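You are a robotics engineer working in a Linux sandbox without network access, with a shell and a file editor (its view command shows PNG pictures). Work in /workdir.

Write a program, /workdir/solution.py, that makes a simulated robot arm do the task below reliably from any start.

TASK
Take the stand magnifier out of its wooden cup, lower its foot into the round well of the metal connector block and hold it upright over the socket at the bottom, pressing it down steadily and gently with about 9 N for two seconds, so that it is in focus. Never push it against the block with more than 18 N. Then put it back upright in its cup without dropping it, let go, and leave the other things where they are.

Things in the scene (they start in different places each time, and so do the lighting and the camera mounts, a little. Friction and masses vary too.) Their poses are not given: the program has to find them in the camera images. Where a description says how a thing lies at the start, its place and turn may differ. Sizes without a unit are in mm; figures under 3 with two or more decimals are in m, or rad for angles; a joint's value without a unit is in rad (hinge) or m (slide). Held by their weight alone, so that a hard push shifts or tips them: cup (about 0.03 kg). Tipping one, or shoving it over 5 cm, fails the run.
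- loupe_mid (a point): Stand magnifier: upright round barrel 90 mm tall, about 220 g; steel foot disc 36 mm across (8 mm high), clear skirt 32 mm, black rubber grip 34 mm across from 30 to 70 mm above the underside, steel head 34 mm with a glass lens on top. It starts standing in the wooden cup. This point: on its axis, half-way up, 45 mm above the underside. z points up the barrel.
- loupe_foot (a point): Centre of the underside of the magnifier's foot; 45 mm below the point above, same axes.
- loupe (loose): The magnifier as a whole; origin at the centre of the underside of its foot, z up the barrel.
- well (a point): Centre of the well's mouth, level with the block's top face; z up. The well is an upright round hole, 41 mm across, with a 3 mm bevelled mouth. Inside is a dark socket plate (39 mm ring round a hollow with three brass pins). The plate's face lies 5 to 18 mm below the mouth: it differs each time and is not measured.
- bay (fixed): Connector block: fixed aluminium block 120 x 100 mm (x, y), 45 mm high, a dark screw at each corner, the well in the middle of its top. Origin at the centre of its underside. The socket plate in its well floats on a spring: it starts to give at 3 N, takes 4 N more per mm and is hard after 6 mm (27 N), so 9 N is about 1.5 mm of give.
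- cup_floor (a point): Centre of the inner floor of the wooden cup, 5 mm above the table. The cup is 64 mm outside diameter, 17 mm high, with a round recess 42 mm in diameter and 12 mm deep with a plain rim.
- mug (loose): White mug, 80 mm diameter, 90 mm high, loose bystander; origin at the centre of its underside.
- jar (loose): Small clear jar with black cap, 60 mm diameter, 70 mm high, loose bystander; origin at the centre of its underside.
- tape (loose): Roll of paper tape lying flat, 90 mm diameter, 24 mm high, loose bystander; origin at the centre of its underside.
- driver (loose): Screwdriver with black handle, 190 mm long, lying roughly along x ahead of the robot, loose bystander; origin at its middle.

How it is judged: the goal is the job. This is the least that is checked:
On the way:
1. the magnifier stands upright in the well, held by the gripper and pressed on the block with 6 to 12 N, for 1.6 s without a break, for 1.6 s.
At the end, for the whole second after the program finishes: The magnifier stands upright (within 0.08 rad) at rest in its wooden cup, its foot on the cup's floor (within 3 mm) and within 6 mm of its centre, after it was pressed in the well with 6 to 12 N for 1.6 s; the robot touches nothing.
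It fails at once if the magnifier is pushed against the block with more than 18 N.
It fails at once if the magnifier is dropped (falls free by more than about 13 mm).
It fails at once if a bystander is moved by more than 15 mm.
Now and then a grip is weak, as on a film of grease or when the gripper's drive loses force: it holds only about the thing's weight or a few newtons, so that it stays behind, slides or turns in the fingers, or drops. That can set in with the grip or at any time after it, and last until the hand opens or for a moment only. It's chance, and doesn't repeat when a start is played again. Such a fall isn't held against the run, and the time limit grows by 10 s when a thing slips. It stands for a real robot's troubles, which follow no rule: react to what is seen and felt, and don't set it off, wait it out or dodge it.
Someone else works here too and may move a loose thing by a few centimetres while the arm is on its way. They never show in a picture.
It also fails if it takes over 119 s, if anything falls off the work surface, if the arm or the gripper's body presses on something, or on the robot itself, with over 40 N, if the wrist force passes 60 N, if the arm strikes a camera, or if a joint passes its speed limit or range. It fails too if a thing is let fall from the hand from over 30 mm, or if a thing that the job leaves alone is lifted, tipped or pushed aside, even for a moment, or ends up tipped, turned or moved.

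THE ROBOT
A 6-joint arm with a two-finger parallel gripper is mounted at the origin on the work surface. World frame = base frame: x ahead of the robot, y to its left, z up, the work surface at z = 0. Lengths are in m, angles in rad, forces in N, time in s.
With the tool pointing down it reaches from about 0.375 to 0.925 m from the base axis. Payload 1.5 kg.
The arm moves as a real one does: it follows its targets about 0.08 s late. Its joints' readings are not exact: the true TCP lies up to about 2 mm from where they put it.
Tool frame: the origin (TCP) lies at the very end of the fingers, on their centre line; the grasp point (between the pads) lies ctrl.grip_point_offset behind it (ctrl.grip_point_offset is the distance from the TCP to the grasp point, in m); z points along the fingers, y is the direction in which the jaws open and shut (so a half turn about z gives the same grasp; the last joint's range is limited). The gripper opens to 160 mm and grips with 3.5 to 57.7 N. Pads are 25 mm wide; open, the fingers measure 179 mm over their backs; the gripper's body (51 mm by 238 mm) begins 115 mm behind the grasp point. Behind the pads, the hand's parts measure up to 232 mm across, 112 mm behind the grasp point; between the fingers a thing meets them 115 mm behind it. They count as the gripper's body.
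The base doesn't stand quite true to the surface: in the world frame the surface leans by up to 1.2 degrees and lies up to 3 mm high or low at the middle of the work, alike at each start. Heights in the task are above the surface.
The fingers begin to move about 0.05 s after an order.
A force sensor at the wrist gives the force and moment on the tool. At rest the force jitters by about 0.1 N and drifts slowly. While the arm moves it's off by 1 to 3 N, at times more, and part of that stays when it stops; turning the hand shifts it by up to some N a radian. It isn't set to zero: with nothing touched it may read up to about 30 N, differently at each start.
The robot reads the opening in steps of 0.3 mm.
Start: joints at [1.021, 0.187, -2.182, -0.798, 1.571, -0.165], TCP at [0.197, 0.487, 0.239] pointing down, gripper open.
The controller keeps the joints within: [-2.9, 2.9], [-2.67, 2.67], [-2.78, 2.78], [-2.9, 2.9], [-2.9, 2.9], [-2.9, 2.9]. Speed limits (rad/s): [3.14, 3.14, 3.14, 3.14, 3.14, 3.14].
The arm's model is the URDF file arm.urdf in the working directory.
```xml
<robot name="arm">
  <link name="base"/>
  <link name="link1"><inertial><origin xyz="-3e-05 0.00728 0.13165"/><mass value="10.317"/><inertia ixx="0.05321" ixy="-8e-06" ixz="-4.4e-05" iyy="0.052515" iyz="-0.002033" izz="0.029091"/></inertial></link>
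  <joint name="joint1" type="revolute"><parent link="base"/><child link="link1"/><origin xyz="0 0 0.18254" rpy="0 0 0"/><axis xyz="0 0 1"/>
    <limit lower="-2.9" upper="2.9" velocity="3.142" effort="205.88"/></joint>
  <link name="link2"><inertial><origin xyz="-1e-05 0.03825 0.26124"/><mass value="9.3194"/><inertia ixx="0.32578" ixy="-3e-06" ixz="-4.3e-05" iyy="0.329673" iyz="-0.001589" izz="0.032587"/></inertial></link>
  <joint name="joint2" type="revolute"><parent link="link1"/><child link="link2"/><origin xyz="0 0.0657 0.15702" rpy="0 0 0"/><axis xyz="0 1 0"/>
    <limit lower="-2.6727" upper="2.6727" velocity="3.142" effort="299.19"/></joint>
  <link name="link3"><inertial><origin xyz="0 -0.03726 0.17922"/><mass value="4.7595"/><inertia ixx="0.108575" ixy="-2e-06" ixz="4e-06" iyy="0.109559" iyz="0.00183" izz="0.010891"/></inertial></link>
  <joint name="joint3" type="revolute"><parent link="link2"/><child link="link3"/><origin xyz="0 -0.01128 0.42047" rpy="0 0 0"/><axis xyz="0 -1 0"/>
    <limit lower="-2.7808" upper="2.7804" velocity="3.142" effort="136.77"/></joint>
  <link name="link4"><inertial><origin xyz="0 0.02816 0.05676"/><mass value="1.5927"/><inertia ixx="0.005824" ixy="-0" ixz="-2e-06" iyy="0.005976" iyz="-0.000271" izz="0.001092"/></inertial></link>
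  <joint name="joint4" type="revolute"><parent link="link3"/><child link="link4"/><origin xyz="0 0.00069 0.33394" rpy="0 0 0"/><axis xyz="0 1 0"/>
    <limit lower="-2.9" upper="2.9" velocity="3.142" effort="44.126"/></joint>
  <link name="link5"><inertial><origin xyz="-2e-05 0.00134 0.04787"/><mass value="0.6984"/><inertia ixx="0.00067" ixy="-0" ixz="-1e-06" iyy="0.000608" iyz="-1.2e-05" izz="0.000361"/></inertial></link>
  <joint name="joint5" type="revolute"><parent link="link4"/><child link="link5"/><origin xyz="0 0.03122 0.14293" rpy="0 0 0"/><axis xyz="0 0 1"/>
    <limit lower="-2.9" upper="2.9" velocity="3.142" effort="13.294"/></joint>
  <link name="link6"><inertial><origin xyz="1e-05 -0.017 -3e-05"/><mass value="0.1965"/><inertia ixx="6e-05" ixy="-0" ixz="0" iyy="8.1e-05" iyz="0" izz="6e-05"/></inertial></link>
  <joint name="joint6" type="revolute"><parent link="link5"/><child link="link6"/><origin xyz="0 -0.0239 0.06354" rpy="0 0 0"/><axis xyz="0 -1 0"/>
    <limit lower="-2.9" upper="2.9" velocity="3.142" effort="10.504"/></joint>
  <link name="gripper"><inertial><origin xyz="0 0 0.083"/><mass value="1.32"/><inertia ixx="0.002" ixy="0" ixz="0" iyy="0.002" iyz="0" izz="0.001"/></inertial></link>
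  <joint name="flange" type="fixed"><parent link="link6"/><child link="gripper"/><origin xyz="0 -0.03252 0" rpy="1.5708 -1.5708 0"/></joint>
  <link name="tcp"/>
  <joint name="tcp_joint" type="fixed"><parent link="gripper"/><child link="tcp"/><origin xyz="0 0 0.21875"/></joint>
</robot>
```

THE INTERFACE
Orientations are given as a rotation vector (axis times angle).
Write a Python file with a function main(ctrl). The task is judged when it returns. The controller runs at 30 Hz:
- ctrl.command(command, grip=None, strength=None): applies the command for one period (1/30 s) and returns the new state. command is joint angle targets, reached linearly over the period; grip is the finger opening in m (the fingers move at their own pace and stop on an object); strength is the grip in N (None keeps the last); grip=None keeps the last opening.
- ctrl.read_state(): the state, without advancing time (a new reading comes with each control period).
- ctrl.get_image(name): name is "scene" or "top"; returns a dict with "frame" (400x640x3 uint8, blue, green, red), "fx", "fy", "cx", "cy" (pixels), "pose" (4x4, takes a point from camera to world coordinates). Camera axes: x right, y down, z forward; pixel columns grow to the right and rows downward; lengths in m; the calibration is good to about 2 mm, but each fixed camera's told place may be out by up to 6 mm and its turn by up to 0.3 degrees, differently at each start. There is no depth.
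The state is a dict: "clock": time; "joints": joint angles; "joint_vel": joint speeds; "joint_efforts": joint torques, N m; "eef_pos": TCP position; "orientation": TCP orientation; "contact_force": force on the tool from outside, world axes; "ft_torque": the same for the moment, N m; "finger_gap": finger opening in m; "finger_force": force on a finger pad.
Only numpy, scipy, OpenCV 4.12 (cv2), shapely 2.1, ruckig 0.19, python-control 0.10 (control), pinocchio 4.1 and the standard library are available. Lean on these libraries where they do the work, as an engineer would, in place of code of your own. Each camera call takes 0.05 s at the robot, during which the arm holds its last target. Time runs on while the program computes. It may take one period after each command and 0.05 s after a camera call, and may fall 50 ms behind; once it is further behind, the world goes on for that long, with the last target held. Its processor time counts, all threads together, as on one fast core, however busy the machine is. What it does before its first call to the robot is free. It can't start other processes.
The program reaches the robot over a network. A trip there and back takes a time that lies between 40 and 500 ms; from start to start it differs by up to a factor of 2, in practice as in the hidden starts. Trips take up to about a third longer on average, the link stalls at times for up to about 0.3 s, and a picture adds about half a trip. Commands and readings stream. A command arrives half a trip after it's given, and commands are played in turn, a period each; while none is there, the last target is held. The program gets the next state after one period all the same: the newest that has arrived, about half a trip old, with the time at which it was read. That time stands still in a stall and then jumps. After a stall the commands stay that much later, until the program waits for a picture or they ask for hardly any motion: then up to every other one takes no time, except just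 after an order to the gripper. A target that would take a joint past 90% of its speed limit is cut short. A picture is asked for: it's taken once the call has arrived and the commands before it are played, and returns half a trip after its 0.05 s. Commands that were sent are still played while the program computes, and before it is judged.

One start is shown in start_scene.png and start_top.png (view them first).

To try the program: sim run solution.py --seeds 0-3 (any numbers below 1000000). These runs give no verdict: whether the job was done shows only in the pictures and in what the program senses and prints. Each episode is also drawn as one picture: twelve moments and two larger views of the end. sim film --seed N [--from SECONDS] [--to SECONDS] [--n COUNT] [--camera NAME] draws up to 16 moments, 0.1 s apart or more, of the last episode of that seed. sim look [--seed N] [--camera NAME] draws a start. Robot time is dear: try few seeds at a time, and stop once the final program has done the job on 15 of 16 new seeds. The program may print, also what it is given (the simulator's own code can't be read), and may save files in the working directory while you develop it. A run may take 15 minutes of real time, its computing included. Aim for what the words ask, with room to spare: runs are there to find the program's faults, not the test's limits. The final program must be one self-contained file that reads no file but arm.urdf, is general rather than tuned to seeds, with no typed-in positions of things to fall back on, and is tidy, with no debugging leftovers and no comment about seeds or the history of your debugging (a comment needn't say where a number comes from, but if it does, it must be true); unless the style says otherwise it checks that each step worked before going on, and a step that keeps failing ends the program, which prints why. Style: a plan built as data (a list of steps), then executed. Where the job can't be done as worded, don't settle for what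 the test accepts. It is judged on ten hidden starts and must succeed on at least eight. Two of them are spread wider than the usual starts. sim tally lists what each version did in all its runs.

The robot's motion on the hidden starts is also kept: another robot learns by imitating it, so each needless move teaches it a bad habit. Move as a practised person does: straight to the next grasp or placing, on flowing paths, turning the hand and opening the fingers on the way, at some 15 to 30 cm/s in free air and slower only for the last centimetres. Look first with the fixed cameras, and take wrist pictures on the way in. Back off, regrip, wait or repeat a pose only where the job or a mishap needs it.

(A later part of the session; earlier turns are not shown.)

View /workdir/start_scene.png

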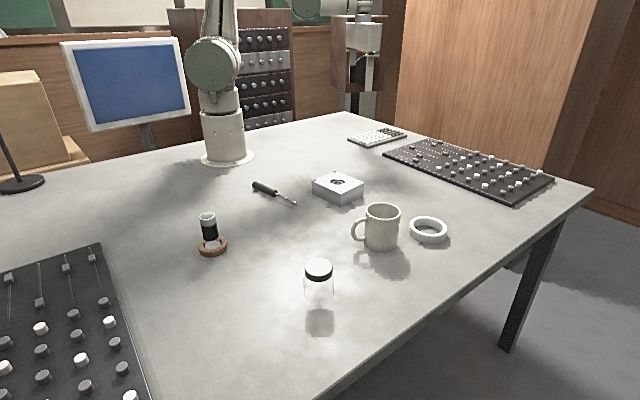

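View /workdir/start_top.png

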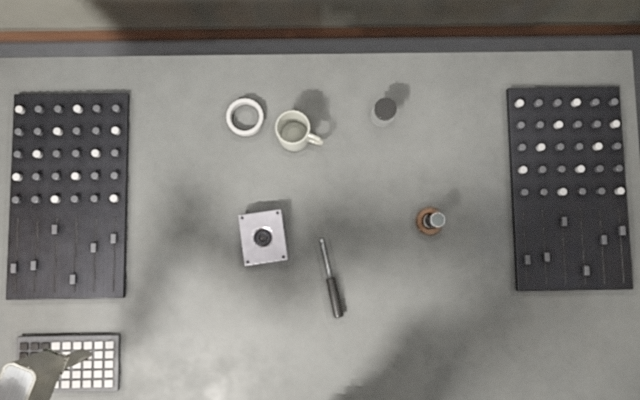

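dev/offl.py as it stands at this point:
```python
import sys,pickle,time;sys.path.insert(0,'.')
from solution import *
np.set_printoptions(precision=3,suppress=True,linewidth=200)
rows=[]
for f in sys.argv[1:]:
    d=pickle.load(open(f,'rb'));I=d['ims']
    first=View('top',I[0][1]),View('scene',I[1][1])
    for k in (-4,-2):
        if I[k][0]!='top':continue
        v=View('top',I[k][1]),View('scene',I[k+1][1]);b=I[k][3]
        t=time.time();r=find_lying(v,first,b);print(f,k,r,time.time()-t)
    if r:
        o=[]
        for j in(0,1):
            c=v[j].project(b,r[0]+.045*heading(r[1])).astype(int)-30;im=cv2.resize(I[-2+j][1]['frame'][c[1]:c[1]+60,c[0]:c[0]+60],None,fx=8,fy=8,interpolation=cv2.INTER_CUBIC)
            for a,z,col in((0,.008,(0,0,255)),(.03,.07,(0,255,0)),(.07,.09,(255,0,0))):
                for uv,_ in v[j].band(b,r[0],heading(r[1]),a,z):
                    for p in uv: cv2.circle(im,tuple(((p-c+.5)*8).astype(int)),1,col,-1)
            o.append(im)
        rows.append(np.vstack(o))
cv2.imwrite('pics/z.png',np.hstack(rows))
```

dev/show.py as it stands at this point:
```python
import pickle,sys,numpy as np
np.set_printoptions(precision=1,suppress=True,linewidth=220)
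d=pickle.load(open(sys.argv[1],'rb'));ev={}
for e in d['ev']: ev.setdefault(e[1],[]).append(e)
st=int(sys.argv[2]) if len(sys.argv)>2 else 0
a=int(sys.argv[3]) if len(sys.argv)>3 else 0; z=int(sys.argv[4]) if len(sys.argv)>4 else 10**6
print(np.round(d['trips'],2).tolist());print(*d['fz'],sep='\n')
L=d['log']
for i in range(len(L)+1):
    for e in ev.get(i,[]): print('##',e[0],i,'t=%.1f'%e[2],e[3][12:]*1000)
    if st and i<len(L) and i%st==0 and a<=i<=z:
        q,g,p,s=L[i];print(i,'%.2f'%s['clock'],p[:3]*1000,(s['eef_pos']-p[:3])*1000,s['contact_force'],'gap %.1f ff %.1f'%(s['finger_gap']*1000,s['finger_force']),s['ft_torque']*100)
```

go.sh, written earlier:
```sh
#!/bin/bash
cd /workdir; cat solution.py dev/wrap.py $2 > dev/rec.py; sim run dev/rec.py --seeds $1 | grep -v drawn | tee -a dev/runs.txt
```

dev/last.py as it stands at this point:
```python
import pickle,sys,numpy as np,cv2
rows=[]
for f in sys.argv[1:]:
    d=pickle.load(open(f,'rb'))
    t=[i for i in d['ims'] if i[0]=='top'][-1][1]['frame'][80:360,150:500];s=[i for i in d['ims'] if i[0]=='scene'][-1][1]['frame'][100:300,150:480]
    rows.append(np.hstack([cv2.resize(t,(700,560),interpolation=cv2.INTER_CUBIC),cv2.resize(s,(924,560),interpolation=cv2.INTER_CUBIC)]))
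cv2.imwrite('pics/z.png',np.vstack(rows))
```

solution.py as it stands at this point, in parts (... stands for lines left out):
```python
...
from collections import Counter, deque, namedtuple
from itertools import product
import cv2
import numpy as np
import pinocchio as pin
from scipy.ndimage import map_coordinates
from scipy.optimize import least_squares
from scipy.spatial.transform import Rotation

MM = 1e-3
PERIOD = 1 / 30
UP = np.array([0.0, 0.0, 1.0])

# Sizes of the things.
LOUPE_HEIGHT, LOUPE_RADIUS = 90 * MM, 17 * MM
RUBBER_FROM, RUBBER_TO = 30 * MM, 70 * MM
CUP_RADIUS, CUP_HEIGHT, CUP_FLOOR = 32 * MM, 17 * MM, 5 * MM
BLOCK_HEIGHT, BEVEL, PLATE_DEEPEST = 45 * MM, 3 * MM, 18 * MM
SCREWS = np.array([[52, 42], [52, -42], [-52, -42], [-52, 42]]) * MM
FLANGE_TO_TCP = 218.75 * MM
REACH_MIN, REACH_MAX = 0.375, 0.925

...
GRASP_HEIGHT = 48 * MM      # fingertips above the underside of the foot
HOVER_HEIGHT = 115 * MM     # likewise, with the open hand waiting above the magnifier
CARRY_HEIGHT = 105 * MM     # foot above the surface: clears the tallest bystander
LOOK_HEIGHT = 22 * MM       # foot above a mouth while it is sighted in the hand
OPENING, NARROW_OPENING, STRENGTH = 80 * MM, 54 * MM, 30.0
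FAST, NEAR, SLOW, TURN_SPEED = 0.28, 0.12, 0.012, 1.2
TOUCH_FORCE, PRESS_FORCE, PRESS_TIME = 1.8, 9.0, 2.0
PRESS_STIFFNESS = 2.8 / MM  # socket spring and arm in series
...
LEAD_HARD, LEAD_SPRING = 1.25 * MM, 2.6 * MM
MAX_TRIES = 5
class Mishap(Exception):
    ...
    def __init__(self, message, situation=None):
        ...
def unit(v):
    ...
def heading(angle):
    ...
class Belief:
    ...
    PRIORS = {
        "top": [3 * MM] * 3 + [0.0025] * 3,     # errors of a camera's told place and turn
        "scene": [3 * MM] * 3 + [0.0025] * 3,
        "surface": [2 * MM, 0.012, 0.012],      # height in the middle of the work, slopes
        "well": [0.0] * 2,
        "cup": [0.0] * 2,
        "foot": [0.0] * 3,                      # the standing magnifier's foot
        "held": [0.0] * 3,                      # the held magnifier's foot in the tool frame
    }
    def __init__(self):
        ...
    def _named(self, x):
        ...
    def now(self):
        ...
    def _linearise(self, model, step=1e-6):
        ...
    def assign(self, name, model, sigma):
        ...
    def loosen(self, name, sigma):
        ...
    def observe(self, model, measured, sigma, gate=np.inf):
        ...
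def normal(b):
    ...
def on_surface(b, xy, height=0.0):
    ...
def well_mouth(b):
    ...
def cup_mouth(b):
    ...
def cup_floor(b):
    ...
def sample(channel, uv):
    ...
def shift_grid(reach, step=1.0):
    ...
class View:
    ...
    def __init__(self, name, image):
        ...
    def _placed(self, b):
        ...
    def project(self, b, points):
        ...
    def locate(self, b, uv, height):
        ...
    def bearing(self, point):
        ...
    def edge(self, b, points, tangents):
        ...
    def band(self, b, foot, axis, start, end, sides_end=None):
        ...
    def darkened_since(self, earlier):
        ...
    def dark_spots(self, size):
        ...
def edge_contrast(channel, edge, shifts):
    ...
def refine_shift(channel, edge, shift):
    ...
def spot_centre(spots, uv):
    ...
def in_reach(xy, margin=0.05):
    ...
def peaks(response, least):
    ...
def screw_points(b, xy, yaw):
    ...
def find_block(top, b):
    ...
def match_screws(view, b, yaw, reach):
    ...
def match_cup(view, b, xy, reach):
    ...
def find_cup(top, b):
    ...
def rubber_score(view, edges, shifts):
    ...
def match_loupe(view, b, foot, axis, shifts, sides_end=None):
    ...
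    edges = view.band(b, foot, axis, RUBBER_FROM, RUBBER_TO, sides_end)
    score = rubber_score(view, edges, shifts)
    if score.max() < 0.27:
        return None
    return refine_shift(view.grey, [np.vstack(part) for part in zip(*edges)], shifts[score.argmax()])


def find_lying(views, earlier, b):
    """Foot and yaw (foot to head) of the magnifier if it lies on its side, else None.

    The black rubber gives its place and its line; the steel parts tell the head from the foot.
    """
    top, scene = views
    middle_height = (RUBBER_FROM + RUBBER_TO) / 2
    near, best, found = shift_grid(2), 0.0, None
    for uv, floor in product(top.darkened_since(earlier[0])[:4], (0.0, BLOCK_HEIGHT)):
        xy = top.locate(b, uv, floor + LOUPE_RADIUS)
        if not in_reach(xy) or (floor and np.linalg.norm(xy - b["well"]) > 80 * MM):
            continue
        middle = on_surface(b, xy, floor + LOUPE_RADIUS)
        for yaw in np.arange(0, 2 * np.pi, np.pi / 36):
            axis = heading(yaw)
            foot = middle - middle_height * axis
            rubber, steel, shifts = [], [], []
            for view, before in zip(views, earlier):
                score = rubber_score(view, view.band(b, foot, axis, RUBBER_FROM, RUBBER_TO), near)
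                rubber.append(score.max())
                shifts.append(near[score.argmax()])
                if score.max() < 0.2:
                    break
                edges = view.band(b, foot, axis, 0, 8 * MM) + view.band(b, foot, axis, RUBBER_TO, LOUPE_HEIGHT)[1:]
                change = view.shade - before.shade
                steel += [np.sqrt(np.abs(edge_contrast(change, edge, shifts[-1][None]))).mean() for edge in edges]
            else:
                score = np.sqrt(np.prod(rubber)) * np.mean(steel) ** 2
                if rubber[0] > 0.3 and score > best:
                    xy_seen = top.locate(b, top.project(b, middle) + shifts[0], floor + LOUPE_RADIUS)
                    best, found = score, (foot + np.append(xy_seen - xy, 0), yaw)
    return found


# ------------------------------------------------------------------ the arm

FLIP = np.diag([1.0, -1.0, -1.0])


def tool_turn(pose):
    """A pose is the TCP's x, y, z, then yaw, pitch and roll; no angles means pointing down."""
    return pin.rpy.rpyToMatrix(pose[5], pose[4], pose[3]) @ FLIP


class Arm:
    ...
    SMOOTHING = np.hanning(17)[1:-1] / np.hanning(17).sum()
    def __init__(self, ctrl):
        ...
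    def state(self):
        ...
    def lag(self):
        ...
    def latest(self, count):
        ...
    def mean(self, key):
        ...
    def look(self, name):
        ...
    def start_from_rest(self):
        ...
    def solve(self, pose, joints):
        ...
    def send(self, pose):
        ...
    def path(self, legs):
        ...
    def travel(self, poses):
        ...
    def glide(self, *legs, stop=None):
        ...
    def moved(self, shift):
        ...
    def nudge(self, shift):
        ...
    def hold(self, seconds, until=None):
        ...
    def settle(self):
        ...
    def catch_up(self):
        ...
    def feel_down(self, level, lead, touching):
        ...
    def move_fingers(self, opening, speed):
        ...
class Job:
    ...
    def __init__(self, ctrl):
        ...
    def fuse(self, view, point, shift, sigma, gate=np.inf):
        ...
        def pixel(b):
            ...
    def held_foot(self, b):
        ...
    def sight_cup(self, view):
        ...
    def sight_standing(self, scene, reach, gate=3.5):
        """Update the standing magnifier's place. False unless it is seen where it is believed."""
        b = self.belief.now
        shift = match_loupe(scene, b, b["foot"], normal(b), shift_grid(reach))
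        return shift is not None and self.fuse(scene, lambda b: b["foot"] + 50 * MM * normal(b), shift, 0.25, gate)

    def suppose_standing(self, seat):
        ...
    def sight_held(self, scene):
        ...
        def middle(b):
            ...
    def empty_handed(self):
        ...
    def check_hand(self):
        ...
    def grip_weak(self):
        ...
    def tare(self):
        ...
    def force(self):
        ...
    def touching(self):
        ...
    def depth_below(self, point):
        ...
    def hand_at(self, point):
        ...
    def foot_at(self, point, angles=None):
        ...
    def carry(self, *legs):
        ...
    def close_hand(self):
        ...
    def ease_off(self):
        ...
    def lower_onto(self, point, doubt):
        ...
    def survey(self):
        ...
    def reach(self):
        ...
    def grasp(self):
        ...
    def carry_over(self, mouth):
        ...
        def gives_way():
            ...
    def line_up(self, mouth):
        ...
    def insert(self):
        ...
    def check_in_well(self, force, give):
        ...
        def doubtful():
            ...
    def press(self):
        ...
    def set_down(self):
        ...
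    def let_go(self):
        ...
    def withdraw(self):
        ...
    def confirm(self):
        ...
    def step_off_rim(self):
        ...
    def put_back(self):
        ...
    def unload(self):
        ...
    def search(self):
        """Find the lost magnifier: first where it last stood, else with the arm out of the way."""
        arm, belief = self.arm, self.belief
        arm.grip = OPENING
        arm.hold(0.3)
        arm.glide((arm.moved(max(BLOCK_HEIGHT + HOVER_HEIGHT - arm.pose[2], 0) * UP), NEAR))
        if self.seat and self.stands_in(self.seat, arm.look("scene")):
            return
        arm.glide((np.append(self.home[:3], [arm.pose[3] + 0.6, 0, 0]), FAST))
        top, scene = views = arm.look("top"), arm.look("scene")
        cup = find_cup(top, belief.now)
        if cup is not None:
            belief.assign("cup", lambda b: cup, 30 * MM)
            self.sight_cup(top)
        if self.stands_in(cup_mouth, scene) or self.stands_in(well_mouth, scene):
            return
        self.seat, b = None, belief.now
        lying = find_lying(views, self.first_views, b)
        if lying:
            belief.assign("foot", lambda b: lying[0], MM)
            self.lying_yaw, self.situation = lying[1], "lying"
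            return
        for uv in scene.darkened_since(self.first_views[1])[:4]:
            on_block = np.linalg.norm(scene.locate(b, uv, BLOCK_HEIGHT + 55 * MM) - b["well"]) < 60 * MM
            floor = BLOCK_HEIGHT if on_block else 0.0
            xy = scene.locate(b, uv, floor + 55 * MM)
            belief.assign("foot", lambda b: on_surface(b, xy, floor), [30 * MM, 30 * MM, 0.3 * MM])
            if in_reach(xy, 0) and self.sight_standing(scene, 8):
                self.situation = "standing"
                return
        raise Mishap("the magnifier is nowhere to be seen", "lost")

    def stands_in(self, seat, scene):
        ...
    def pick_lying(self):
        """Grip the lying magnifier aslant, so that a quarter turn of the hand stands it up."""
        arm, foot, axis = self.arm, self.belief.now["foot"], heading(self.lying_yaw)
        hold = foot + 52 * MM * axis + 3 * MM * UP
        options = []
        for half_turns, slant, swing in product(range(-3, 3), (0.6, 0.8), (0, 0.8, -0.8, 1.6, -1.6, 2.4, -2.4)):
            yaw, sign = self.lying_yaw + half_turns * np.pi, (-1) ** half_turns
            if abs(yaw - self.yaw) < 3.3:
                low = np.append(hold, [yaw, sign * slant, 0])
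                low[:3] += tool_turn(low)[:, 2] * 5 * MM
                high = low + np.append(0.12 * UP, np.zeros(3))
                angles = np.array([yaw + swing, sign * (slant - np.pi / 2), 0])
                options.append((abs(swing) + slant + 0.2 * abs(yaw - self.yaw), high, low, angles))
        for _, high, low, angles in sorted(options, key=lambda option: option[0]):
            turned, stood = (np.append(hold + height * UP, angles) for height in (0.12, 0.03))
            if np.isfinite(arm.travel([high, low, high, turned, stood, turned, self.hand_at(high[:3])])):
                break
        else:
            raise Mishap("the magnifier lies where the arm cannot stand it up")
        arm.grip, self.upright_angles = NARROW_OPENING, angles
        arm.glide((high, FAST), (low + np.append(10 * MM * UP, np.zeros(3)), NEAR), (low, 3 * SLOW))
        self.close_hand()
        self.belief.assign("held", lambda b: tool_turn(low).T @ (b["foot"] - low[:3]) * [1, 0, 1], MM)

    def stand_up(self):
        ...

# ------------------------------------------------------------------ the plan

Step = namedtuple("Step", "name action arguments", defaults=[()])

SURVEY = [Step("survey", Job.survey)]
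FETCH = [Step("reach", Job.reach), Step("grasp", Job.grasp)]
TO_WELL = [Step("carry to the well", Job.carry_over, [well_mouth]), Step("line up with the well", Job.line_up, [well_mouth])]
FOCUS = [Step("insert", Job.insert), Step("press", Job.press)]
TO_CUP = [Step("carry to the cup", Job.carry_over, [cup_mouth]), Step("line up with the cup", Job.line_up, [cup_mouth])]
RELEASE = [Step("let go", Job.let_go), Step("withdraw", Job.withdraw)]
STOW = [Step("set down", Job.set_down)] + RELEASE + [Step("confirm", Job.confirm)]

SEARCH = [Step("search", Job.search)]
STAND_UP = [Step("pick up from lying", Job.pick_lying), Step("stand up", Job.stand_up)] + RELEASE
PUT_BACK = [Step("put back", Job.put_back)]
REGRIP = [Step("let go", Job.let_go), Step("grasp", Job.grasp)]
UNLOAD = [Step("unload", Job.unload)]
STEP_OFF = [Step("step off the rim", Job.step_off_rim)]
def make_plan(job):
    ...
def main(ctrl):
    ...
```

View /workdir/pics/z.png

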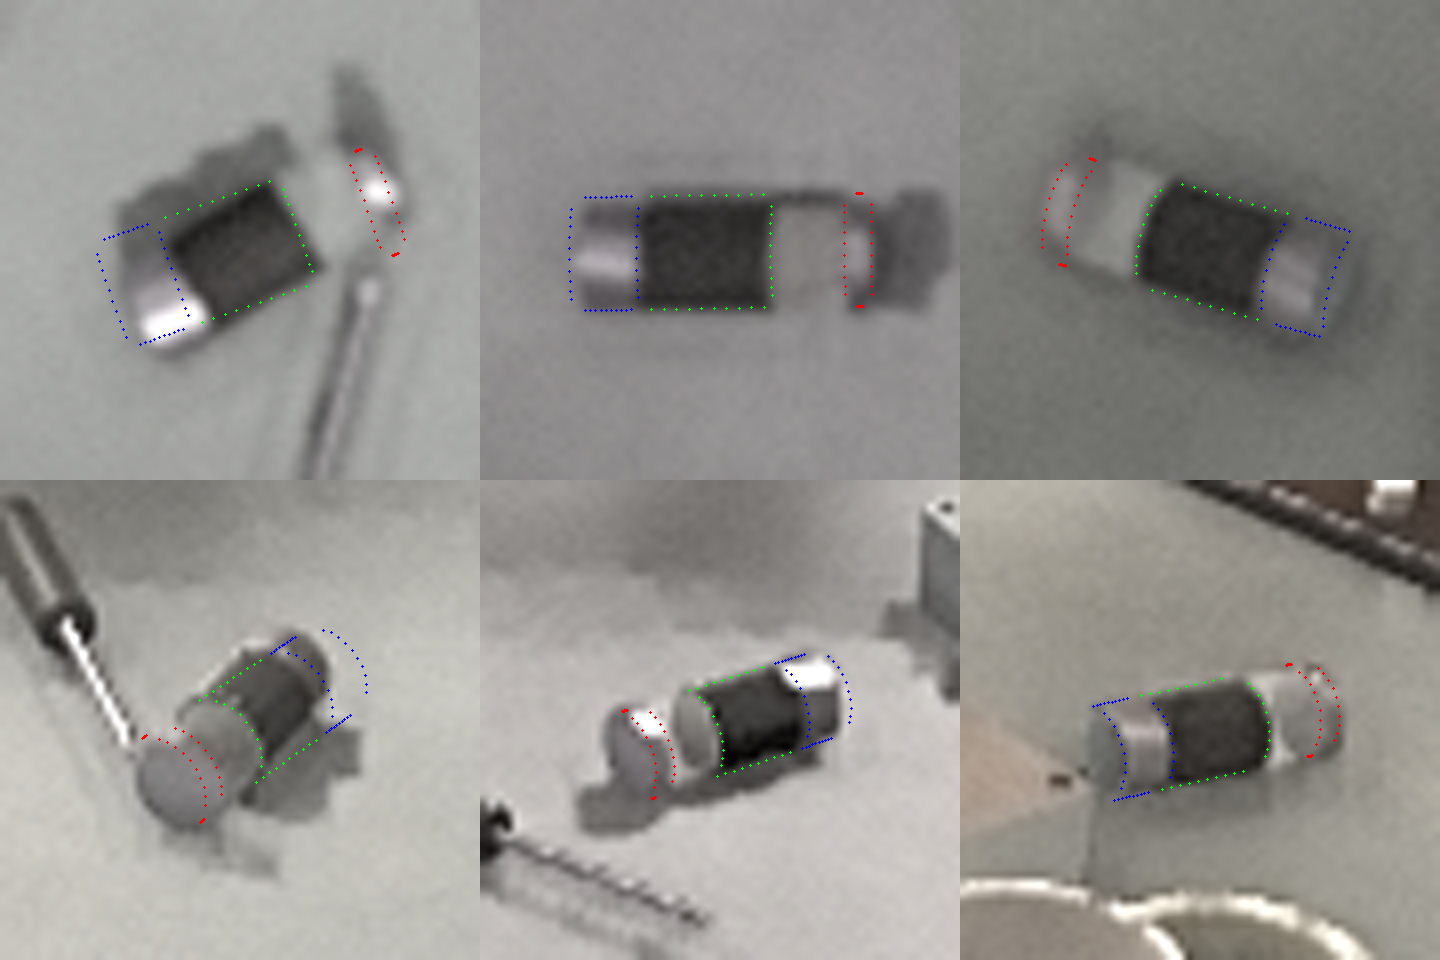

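```bash
cd /workdir; cat > dev/edit2.py <<'E'
exec(open('dev/edit1.py').read().split("rep('''estimate")[0])
between('def find_lying(','# ------------------------------------------------------------------ the arm','''def find_lying(views, earlier, b):
    """Middle of the rubber and yaw (foot to head) if the magnifier lies on its side, else None.

    The black rubber gives its place and its line; the steel parts tell the head from the foot.
    """
    top = views[0]
    changes = [view.shade - before.shade for view, before in zip(views, earlier)]

    def band(view, middle, yaw, start, end):
        return view.band(b, middle - RUBBER_MIDDLE * heading(yaw), heading(yaw), start, end)

    def rubber_fit(view, middle, yaw, shifts):
        score = rubber_score(view, band(view, middle, yaw, RUBBER_FROM, RUBBER_TO), shifts)
        return score.max(), shifts[score.argmax()]

    def whole_fit(middle, yaw):
        total = 1.0
        for view, change, least in zip(views, changes, (0.3, 0.2)):
            score, shift = rubber_fit(view, middle, yaw, shift_grid(3))
            if score < least:
                return 0.0
            steel = band(view, middle, yaw, 0, FOOT_HEIGHT) + band(view, middle, yaw, RUBBER_TO, LOUPE_HEIGHT)[1:]
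            total *= score * np.mean([np.sqrt(np.abs(edge_contrast(change, edge, shift[None]))) for edge in steel]) ** 2
        return total

    fits = []
    for uv, height in product(top.darkened_since(earlier[0])[:4], LOUPE_RADIUS + np.array([0, BLOCK_HEIGHT])):
        xy = top.locate(b, uv, height)
        if in_reach(xy) and (height < BLOCK_HEIGHT or np.linalg.norm(xy - b["well"]) < 80 * MM):
            middle = on_surface(b, xy, height)
            fits += [(whole_fit(middle, yaw), middle, yaw, height) for yaw in np.radians(np.arange(0, 360, 7.5))]
    score, middle, yaw, height = max(fits, key=lambda fit: fit[0], default=(0.0,) * 4)
    if not score:
        return None
    fine = [(*rubber_fit(top, middle, a, shift_grid(3, 0.5)), a) for a in yaw + np.radians(np.arange(-14, 15, 2))]
    _, shift, yaw = max(fine, key=lambda fit: fit[0])
    return on_surface(b, top.locate(b, top.project(b, middle) + shift, height), height), yaw


''')
rep("RUBBER_FROM, RUBBER_TO = 30 * MM, 70 * MM","FOOT_HEIGHT, RUBBER_FROM, RUBBER_MIDDLE, RUBBER_TO = 8 * MM, 30 * MM, 50 * MM, 70 * MM")
rep('''            belief.assign("foot", lambda b: lying[0], MM)
            self.lying_yaw, self.situation = lying[1], "lying"
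''','''            middle, self.lying_yaw = lying
            belief.assign("foot", lambda b: middle - RUBBER_MIDDLE * heading(self.lying_yaw), MM)
            self.situation = "lying"
''')
rep('''b["foot"] + 50 * MM * normal(b)''','''b["foot"] + RUBBER_MIDDLE * normal(b)''')
rep('''foot + 52 * MM * axis + 3 * MM * UP''','''foot + RUBBER_MIDDLE * axis + 3 * MM * UP''')
open('solution.py','w').write(s)
E
python dev/edit2.py; sed -i 's/^    if r:$/    if r:\n        r=(r[0]-.05*heading(r[1]),r[1])/' dev/offl.py; python dev/offl.py data/r_217314637.pkl data/r_217313820.pkl data/r_217314082.pkl
cat > dev/f_drop.py <<'E'

import random as _r
_k=_r.SystemRandom().randint(26,48); _w=_r.SystemRandom().choice(['carry to the well','carry to the cup'])
def _FAULT(s,grip,strength):
    e=[e for e in s.ev if e[0]==_w]
    if e and len(s.log)-e[0][1]==_k: print('FAULT drop',_w,_k)
    if e and _k<len(s.log)-e[0][1]<_k+6: return 0.045,strength
    return grip,strength
E
dev/go.sh 7-10 dev/f_drop.py
```

```text
data/r_217314637.pkl -4 (array([ 0.488, -0.008,  0.018]), np.float64(2.1642082724729685)) 0.1683356761932373
data/r_217314637.pkl -2 (array([ 0.488, -0.008,  0.018]), np.float64(2.1642082724729685)) 0.06607627868652344
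data/r_217313820.pkl -4 (array([0.429, 0.088, 0.018]), np.float64(1.5707963267948966)) 0.15935230255126953
data/r_217313820.pkl -2 (array([0.432, 0.088, 0.018]), np.float64(1.53588974175501)) 0.15186190605163574
data/r_217314082.pkl -4 None 0.10489964485168457
data/r_217314082.pkl -2 (array([0.661, 0.28 , 0.018]), np.float64(4.389503068765739)) 0.07982301712036133
seed 7: ran (15.75 s, 0.35 s of it while the program computed)
  peaks (forces smoothed over 0.04 s; joint_speed as a share of its limit): {'wrist_N': 5.36, 'joint_speed': 0.24}
  printed:
    the magnifier has been moved by 9 mm
    FAULT drop carry to the well 37
    carry to the well: the magnifier slipped out of the hand
    pick up from lying: the magnifier lies where the arm cannot stand it up
    giving up: 'pick up from lying' does not work
    data/r_217647557.pkl
seed 8: ran (58.58 s, 0.33 s of it while the program computed)
  peaks (forces smoothed over 0.04 s; joint_speed as a share of its limit): {'wrist_N': 10.09, 'joint_speed': 0.66}
  printed:
    press: the foot bears on the well's rim
    pressed with 9.6 N, 15.9 mm down the well
    FAULT drop carry to the cup 30
    carry to the cup: the magnifier slipped out of the hand
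    done: the magnifier was pressed in the well and stands in its cup again
    data/r_217686291.pkl
seed 9: ran (74.9 s, 0.78 s of it while the program computed)
  peaks (forces smoothed over 0.04 s; joint_speed as a share of its limit): {'wrist_N': 20.79, 'joint_speed': 0.45}
  printed:
    pressed with 9.5 N, 7.1 mm down the well
    FAULT drop carry to the cup 29
    carry to the cup: the magnifier slipped out of the hand
    pick up from lying: the fingers shut to 43 mm, not on the barrel
    pick up from lying: the fingers shut to 28 mm, not on the barrel
    set down: the foot bears on the cup's rim
    done: the magnifier was pressed in the well and stands in its cup again
    data/r_217702024.pkl
seed 10: ran (59.08 s, 0.32 s of it while the program computed)
  peaks (forces smoothed over 0.04 s; joint_speed as a share of its limit): {'wrist_N': 8.12, 'joint_speed': 0.56}
  printed:
    FAULT drop carry to the well 42
    carry to the well: the magnifier slipped out of the hand
    press: the foot bears on the well's rim
    pressed with 8.8 N, 7.2 mm down the well
    set down: the foot bears on the cup's rim
    done: the magnifier was pressed in the well and stands in its cup again
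    data/r_217686754.pkl
4 run
```

```bash
cd /workdir; for f in 217647557 217686291 217702024 217686754; do python dev/show.py data/r_$f.pkl; done
cat > dev/crops.py <<'E'
import sys,pickle;sys.path.insert(0,'.')
from solution import *
rows=[]
for f in sys.argv[1:]:
    d=pickle.load(open(f,'rb'));o=[]
    for n,im,i,b,pose in d['ims']:
        if n!='scene' or pose is None or pose[0]<.25: continue
        v=View(n,im);c=np.clip(v.project(b,pose[:3]-[0,0,.035]).astype(int)-[28,36],0,[580,320])
        t=cv2.resize(im['frame'][c[1]:c[1]+72,c[0]:c[0]+56],None,fx=4,fy=4,interpolation=cv2.INTER_CUBIC)
        cv2.putText(t,str(i),(2,12),0,.45,(0,0,255));o.append(t)
    o=o[:9];rows.append(np.hstack(o+[np.zeros_like(o[0])]*(9-len(o))))
cv2.imwrite('pics/z.png',np.vstack(rows))
E
python dev/crops.py data/r_{217647557,217686291,217702024,217686754}.pkl
```

View /workdir/pics/z.png

```text
[0.29, 0.3, 0.31, 0.32, 0.44, 0.31]
('survey', 'top', 'cup_mouth', [0.05, 0.01], True)
('survey', 'top', 'well_mouth', [-0.0, -0.0], True)
('survey', 'scene', 'well_mouth', [0.81, -3.19], True)
('survey', 'scene', '<lambda>', [-0.46, 2.58], True)
('reach', 'scene', '<lambda>', [-0.02, -1.51], False)
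('reach', 'scene', '<lambda>', [-0.02, -1.51], True)
('search', 'top', 'cup_mouth', [0.04, 0.02], True)
## survey 0 t=0.0 [0. 0. 0. 0. 0. 0. 0. 0. 0. 0. 0. 0. 0.]
## reach 0 t=0.8 [  0.8 -16.8 -21.7 443.7 -54.  592.  177.9 591.9 177.6   1.2   0.    0.    0. ]
## grasp 88 t=4.4 [  0.8 -16.8 -21.7 443.7 -54.  585.4 184.3 585.4 184.3   1.2   0.    0.    0. ]
## carry to the well 147 t=6.3 [  0.8 -16.8 -21.7 443.7 -54.  585.4 184.3 586.2 185.4   1.2  -0.1   0.   48. ]
## search 213 t=8.5 [  0.8 -16.8 -21.7 443.7 -54.  585.4 184.3 586.2 185.4   1.2  -0.1   0.   48. ]
## pick up from lying 326 t=14.1 [  0.8 -16.8 -21.7 443.7 -54.  593.9 181.  516.9 119.9  16.   -0.1   0.   48. ]
## end 326 t=14.1 [  0.8 -16.8 -21.7 443.7 -54.  593.9 181.  516.9 119.9  16.   -0.1   0.   48. ]
[0.32, 0.31, 0.44, 0.3, 0.29, 0.3, 0.39, 0.33, 0.31, 0.32, 0.31, 0.31]
('survey', 'top', 'cup_mouth', [-0.01, 0.04], True)
('survey', 'top', 'well_mouth', [-0.0, -0.0], True)
('survey', 'scene', 'well_mouth', [1.36, 1.02], True)
('survey', 'scene', '<lambda>', [1.47, 0.36], True)
('reach', 'scene', '<lambda>', [0.05, 0.0], True)
('line up with the well', 'scene', 'middle', [-0.23, 0.43], True)
('press', 'scene', 'middle', [0.45, 0.04], True)
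('press', 'top', 'cup_mouth', [0.43, 0.9], True)
('search', 'top', 'cup_mouth', [-0.03, 0.01], True)
('reach', 'scene', '<lambda>', [1.03, 1.46], True)
('line up with the cup', 'scene', 'middle', [-1.68, -0.46], True)
('line up with the cup', 'scene', 'cup_mouth', [-0.42, -0.43], True)
('confirm', 'scene', 'cup_mouth', [-0.05, -0.3], True)
('confirm', 'scene', '<lambda>', [-0.28, 0.54], True)
## survey 0 t=0.0 [0. 0. 0. 0. 0. 0. 0. 0. 0. 0. 0. 0. 0.]
## reach 0 t=0.9 [  -0.4   -0.8   -2.4  399.   368.7  573.8 -159.7  573.9 -159.5    4.9    0.     0.     0. ]
## grasp 95 t=4.9 [  -0.4   -0.9   -2.4  399.   368.7  573.8 -159.6  573.9 -159.4    4.9    0.     0.     0. ]
## carry to the well 156 t=6.9 [  -0.4   -0.9   -2.4  399.   368.7  573.8 -159.6  574.  -159.4    4.9    0.     0.    48. ]
## line up with the well 252 t=10.1 [  -0.4   -0.9   -2.4  399.   368.7  573.8 -159.6  574.  -159.4    4.9    0.     0.    48. ]
## insert 284 t=11.7 [  -0.5   -0.5   -0.4  398.4  369.7  573.  -158.7  573.1 -158.6    4.5   -1.1    0.    48.6]
## press 339 t=13.5 [  -0.5   -0.5   -0.4  398.4  369.7  573.  -158.7  573.1 -158.6    4.5   -1.1    0.    48.6]
## step off the rim 339 t=14.0 [  -0.5   -0.8   -0.4  398.   369.2  572.6 -159.1  573.1 -158.6    4.5   -1.1   -0.    48.6]
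## insert 371 t=15.1 [  -0.5   -0.8   -0.4  398.   369.2  572.6 -159.1  573.1 -158.6    4.5   -4.1   -0.2   48.6]
## press 543 t=20.8 [  -0.5   -0.8   -0.4  398.   369.2  572.6 -159.1  573.1 -158.6    4.5   -4.1   -0.2   48.6]
## carry to the cup 612 t=23.6 [  -0.5   -1.    -0.4  398.   369.3  570.8 -160.   572.9 -158.5    4.5   -4.3   -0.2   48.6]
## search 677 t=25.8 [  -0.5   -1.    -0.4  398.   369.3  570.8 -160.   397.9  369.4   28.2   -4.3   -0.2   48.6]
## pick up from lying 782 t=30.9 [  -0.5   -1.    -0.4  398.   369.3  570.5 -160.2  439.3  189.9   16.5   -4.3   -0.2   48.6]
## stand up 906 t=35.2 [  -0.5   -1.    -0.4  398.   369.3  570.5 -160.2  439.3  189.9   16.5  -39.6   -0.    25.7]
## let go 1100 t=41.7 [  -0.5   -1.    -0.4  398.   369.3  570.5 -160.2  439.3  189.9   16.5  -39.6   -0.    25.7]
## withdraw 1108 t=42.0 [  -0.5   -1.    -0.4  398.   369.3  570.5 -160.2  440.9  144.9    3.2  -39.6   -0.    25.7]
## reach 1135 t=42.9 [  -0.5   -1.    -0.4  398.   369.3  570.5 -160.2  440.9  144.9    3.2  -39.6   -0.    25.7]
## grasp 1190 t=45.2 [   0.9   -3.3   -0.8  396.2  369.5  568.4 -159.6  442.6  146.2    1.6  -41.3   -0.2   25.2]
## carry to the cup 1252 t=47.3 [   0.9   -3.3   -0.8  396.2  369.5  568.4 -159.6  442.6  146.3    1.6   -0.1    0.    48. ]
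## line up with the cup 1329 t=49.9 [   0.9   -3.3   -0.8  396.2  369.5  568.4 -159.6  442.6  146.3    1.6   -0.1    0.    48. ]
## set down 1369 t=51.7 [   0.9   -6.5   -1.6  396.9  370.4  569.2 -158.5  442.7  145.6    2.2    0.4    1.    47.1]
## let go 1480 t=55.4 [   0.9   -6.5   -1.6  396.9  370.4  569.2 -158.5  442.7  145.6    2.2    0.4    1.    47.1]
## withdraw 1488 t=55.7 [   0.9   -6.5   -1.6  396.9  370.4  569.2 -158.5  569.3 -158.5    6.3    0.4    1.    47.1]
## confirm 1515 t=56.6 [   0.9   -6.5   -1.6  396.9  370.4  569.2 -158.5  569.3 -158.5    6.3    0.4    1.    47.1]
## end 1515 t=57.1 [   0.9   -6.8   -1.3  397.   370.3  569.2 -158.7  570.  -159.7    5.9    0.4    1.    47.1]
[0.26, 0.24, 0.26, 0.27, 0.27, 0.27, 0.27, 0.26, 0.27, 0.26, 0.31, 0.26, 0.27, 0.28, 0.26, 0.27]
('survey', 'top', 'cup_mouth', [-0.01, 0.05], True)
('survey', 'top', 'well_mouth', [0.0, -0.0], True)
('survey', 'scene', 'well_mouth', [-2.68, -2.78], True)
('survey', 'scene', '<lambda>', [-0.66, 0.23], True)
('reach', 'scene', '<lambda>', [-0.08, -0.01], True)
('line up with the well', 'scene', 'middle', [0.91, -0.21], True)
('press', 'top', 'cup_mouth', [0.1, 0.25], True)
('search', 'top', 'cup_mouth', [0.03, 0.03], True)
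('search', 'top', 'cup_mouth', [0.03, 0.02], True)
('search', 'top', 'cup_mouth', [0.03, 0.02], True)
('reach', 'scene', '<lambda>', [0.38, -1.63], True)
('line up with the cup', 'scene', 'middle', [-0.44, 0.28], True)
('line up with the cup', 'scene', 'cup_mouth', [0.09, -0.76], True)
('set down', 'scene', 'middle', [0.61, -0.32], True)
('confirm', 'scene', 'cup_mouth', [0.23, -0.22], True)
('confirm', 'scene', '<lambda>', [0.19, 0.82], True)
## survey 0 t=0.0 [0. 0. 0. 0. 0. 0. 0. 0. 0. 0. 0. 0. 0.]
## reach 0 t=0.7 [  1.2  -5.3  -1.2 472.4 -28.7 655.2  95.5 655.   95.3   5.5   0.    0.    0. ]
## grasp 80 t=3.9 [  1.2  -5.3  -1.1 472.3 -28.6 655.1  95.5 654.9  95.3   5.5   0.    0.    0. ]
## carry to the well 139 t=5.9 [  1.2  -5.3  -1.1 472.3 -28.6 655.1  95.5 655.   95.4   5.5  -0.2   0.   48. ]
## line up with the well 199 t=7.9 [  1.2  -5.3  -1.1 472.3 -28.6 655.1  95.5 655.   95.4   5.5  -0.2   0.   48. ]
## insert 231 t=9.4 [  1.2  -4.6  -1.3 471.4 -30.5 654.1  93.7 655.2  95.4   5.6  -0.1  -0.2  47.7]
## press 338 t=13.0 [  1.2  -4.6  -1.3 471.4 -30.5 654.1  93.7 655.2  95.4   5.6  -0.1  -0.2  47.7]
## carry to the cup 389 t=15.2 [  1.2  -4.6  -1.4 471.5 -30.5 653.6  93.4 655.2  95.4   5.6  -0.   -0.2  47.8]
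## search 450 t=17.2 [  1.2  -4.6  -1.4 471.5 -30.5 653.6  93.4 471.6 -30.4  38.7  -0.   -0.2  47.8]
## pick up from lying 573 t=22.6 [  1.2  -4.6  -1.4 471.5 -30.5 653.4  93.4 703.1 173.2  17.3  -0.   -0.2  47.8]
## search 703 t=27.2 [  1.2  -4.6  -1.4 471.5 -30.5 653.4  93.4 703.1 173.2  17.3  -0.   -0.2  47.8]
## pick up from lying 837 t=32.5 [  1.2  -4.6  -1.4 471.5 -30.5 653.5  93.3 692.2 165.2  17.4  -0.   -0.2  47.8]
## search 977 t=37.4 [  1.2  -4.6  -1.4 471.5 -30.5 653.5  93.3 692.2 165.2  17.4  -0.   -0.2  47.8]
## pick up from lying 1111 t=42.8 [  1.2  -4.6  -1.4 471.5 -30.5 653.5  93.3 697.1 166.9  17.3  -0.   -0.2  47.8]
## stand up 1247 t=47.5 [  1.2  -4.6  -1.4 471.5 -30.5 653.5  93.3 697.1 166.9  17.3  39.6   0.   25.7]
## let go 1515 t=56.5 [  1.2  -4.6  -1.4 471.5 -30.5 653.5  93.3 697.1 166.9  17.3  39.6   0.   25.7]
## withdraw 1523 t=56.8 [  1.2  -4.6  -1.4 471.5 -30.5 653.5  93.3 677.4 207.4  -4.1  39.6   0.   25.7]
## reach 1550 t=57.6 [  1.2  -4.6  -1.4 471.5 -30.5 653.5  93.3 677.4 207.4  -4.1  39.6   0.   25.7]
## grasp 1589 t=59.4 [ -0.   -4.   -2.6 473.  -32.  655.2  91.8 677.2 208.2  -2.6  38.4  -0.1  25.6]
## carry to the cup 1651 t=61.5 [ -0.   -4.   -2.6 473.  -32.  655.2  91.8 677.3 208.4  -2.6  -0.1   0.   48. ]
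## line up with the cup 1706 t=63.3 [ -0.   -4.   -2.6 473.  -32.  655.2  91.8 677.3 208.4  -2.6  -0.1   0.   48. ]
## set down 1738 t=64.9 [ -0.   -4.1  -1.3 472.9 -31.5 655.1  92.6 677.1 208.3  -2.9  -0.1   0.4  48.4]
## step off the rim 1790 t=67.0 [ -0.   -4.2  -1.2 472.9 -31.8 655.   92.2 677.2 208.4  -2.8  -0.2   0.1  48.2]
## set down 1820 t=68.0 [ -0.   -4.2  -1.2 472.9 -31.8 655.   92.2 677.2 208.4  -2.8   2.6   1.4  48.2]
## let go 1932 t=71.8 [ -0.   -4.2  -1.2 472.9 -31.8 655.   92.2 677.2 208.4  -2.8   2.6   1.4  48.2]
## withdraw 1940 t=72.0 [ -0.   -4.2  -1.2 472.9 -31.8 655.   92.2 655.1  92.2   2.6   2.6   1.4  48.2]
## confirm 1967 t=72.9 [ -0.   -4.2  -1.2 472.9 -31.8 655.   92.2 655.1  92.2   2.6   2.6   1.4  48.2]
## end 1967 t=73.4 [ -0.1  -6.3  -0.3 473.  -31.9 655.5  92.1 657.1  91.2   4.2   2.5   1.4  48.2]
[0.34, 0.31, 0.38, 0.37, 0.37, 0.34, 0.37, 0.42, 0.36, 0.37, 0.35, 0.37, 0.37]
('survey', 'top', 'cup_mouth', [-0.02, -0.0], True)
('survey', 'top', 'well_mouth', [0.0, -0.0], True)
('survey', 'scene', 'well_mouth', [1.45, -1.19], True)
('survey', 'scene', '<lambda>', [0.24, -0.48], True)
('reach', 'scene', '<lambda>', [0.02, 0.02], True)
('search', 'top', 'cup_mouth', [-0.01, -0.01], True)
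('reach', 'scene', '<lambda>', [1.49, 2.18], True)
('line up with the well', 'scene', 'middle', [0.38, -0.39], True)
('press', 'scene', 'middle', [0.35, -0.25], True)
('press', 'top', 'cup_mouth', [-0.04, 0.07], True)
('line up with the cup', 'scene', 'middle', [0.49, 0.53], True)
('line up with the cup', 'scene', 'cup_mouth', [-0.31, -0.39], True)
('set down', 'scene', 'middle', [0.21, 0.05], True)
('confirm', 'scene', 'cup_mouth', [0.1, -0.8], True)
('confirm', 'scene', '<lambda>', [0.86, 0.0], True)
## survey 0 t=0.0 [0. 0. 0. 0. 0. 0. 0. 0. 0. 0. 0. 0. 0.]
## reach 0 t=0.9 [   0.5   -0.5   -0.   535.2  133.8  474.8 -322.   474.8 -322.     5.5    0.     0.     0. ]
## grasp 107 t=5.2 [   0.5   -0.5    0.   535.2  133.8  474.8 -322.   474.8 -322.     5.5    0.     0.     0. ]
## carry to the well 170 t=7.3 [   0.5   -0.5    0.   535.2  133.8  474.8 -322.   474.8 -322.     5.5   -0.     0.    48. ]
## search 249 t=9.9 [   0.5   -0.5    0.   535.2  133.8  474.8 -322.   474.8 -322.     5.5   -0.     0.    48. ]
## pick up from lying 342 t=14.8 [   0.5   -0.5    0.   535.2  133.8  476.  -319.8  504.3  -76.3   17.5   -0.     0.    48. ]
## stand up 486 t=19.8 [   0.5   -0.5    0.   535.2  133.8  476.  -319.8  504.3  -76.3   17.5   39.6    0.    25.7]
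## let go 659 t=25.5 [   0.5   -0.5    0.   535.2  133.8  476.  -319.8  504.3  -76.3   17.5   39.6    0.    25.7]
## withdraw 667 t=25.8 [   0.5   -0.5    0.   535.2  133.8  476.  -319.8  504.3  -31.3    6.8   39.6    0.    25.7]
## reach 694 t=26.7 [   0.5   -0.5    0.   535.2  133.8  476.  -319.8  504.3  -31.3    6.8   39.6    0.    25.7]
## grasp 733 t=28.6 [   2.3   -5.3    1.   531.2  132.9  472.2 -320.4  505.3  -31.     4.7   40.6   -0.5   26.6]
## carry to the well 796 t=30.7 [   2.3   -5.3    1.   531.2  132.9  472.2 -320.4  505.4  -30.9    4.7   -0.2    0.    48. ]
## line up with the well 850 t=32.5 [   2.3   -5.3    1.   531.2  132.9  472.2 -320.4  505.4  -30.9    4.7   -0.2    0.    48. ]
## insert 884 t=34.3 [   2.2   -5.9    0.4  530.8  132.4  471.8 -320.8  505.5  -31.     5.    -0.2   -0.2   47.4]
## press 928 t=35.8 [   2.2   -5.9    0.4  530.8  132.4  471.8 -320.8  505.5  -31.     5.    -0.2   -0.2   47.4]
## step off the rim 928 t=36.4 [   2.1   -6.1    0.1  530.7  132.1  471.7 -321.1  505.6  -30.9    5.1   -0.1   -0.3   47.2]
## insert 960 t=37.4 [   2.1   -6.1    0.1  530.7  132.1  471.7 -321.1  505.6  -30.9    5.1   -2.8    1.    47.2]
## press 1102 t=42.2 [   2.1   -6.1    0.1  530.7  132.1  471.7 -321.1  505.6  -30.9    5.1   -2.8    1.    47.2]
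## carry to the cup 1160 t=44.7 [   2.1   -6.1    0.1  530.7  132.1  471.6 -321.1  505.6  -30.9    5.1   -2.8    1.    47.2]
## line up with the cup 1246 t=47.6 [   2.1   -6.1    0.1  530.7  132.1  471.6 -321.1  530.9  132.1   39.1   -2.8    1.    47.2]
## set down 1285 t=49.5 [   2.2   -7.6   -1.2  531.   131.6  471.8 -321.7  531.2  132.3   38.2   -2.7    0.5   48.3]
## step off the rim 1327 t=51.5 [   2.2   -7.5   -1.4  531.   131.5  471.8 -321.7  531.2  132.4   38.1   -2.8    0.4   48.4]
## set down 1359 t=52.5 [   2.2   -7.5   -1.4  531.   131.5  471.8 -321.7  531.2  132.4   38.1   -2.8    3.4   48.4]
## let go 1457 t=55.8 [   2.2   -7.5   -1.4  531.   131.5  471.8 -321.7  531.2  132.4   38.1   -2.8    3.4   48.4]
## withdraw 1465 t=56.0 [   2.2   -7.5   -1.4  531.   131.5  471.8 -321.7  471.9 -321.7    9.8   -2.8    3.4   48.4]
## confirm 1492 t=57.0 [   2.2   -7.5   -1.4  531.   131.5  471.8 -321.7  471.9 -321.7    9.8   -2.8    3.4   48.4]
## end 1492 t=57.5 [   2.1   -9.8   -1.5  530.8  131.8  471.6 -321.4  472.3 -320.1    8.3   -2.8    3.5   48.3]
```

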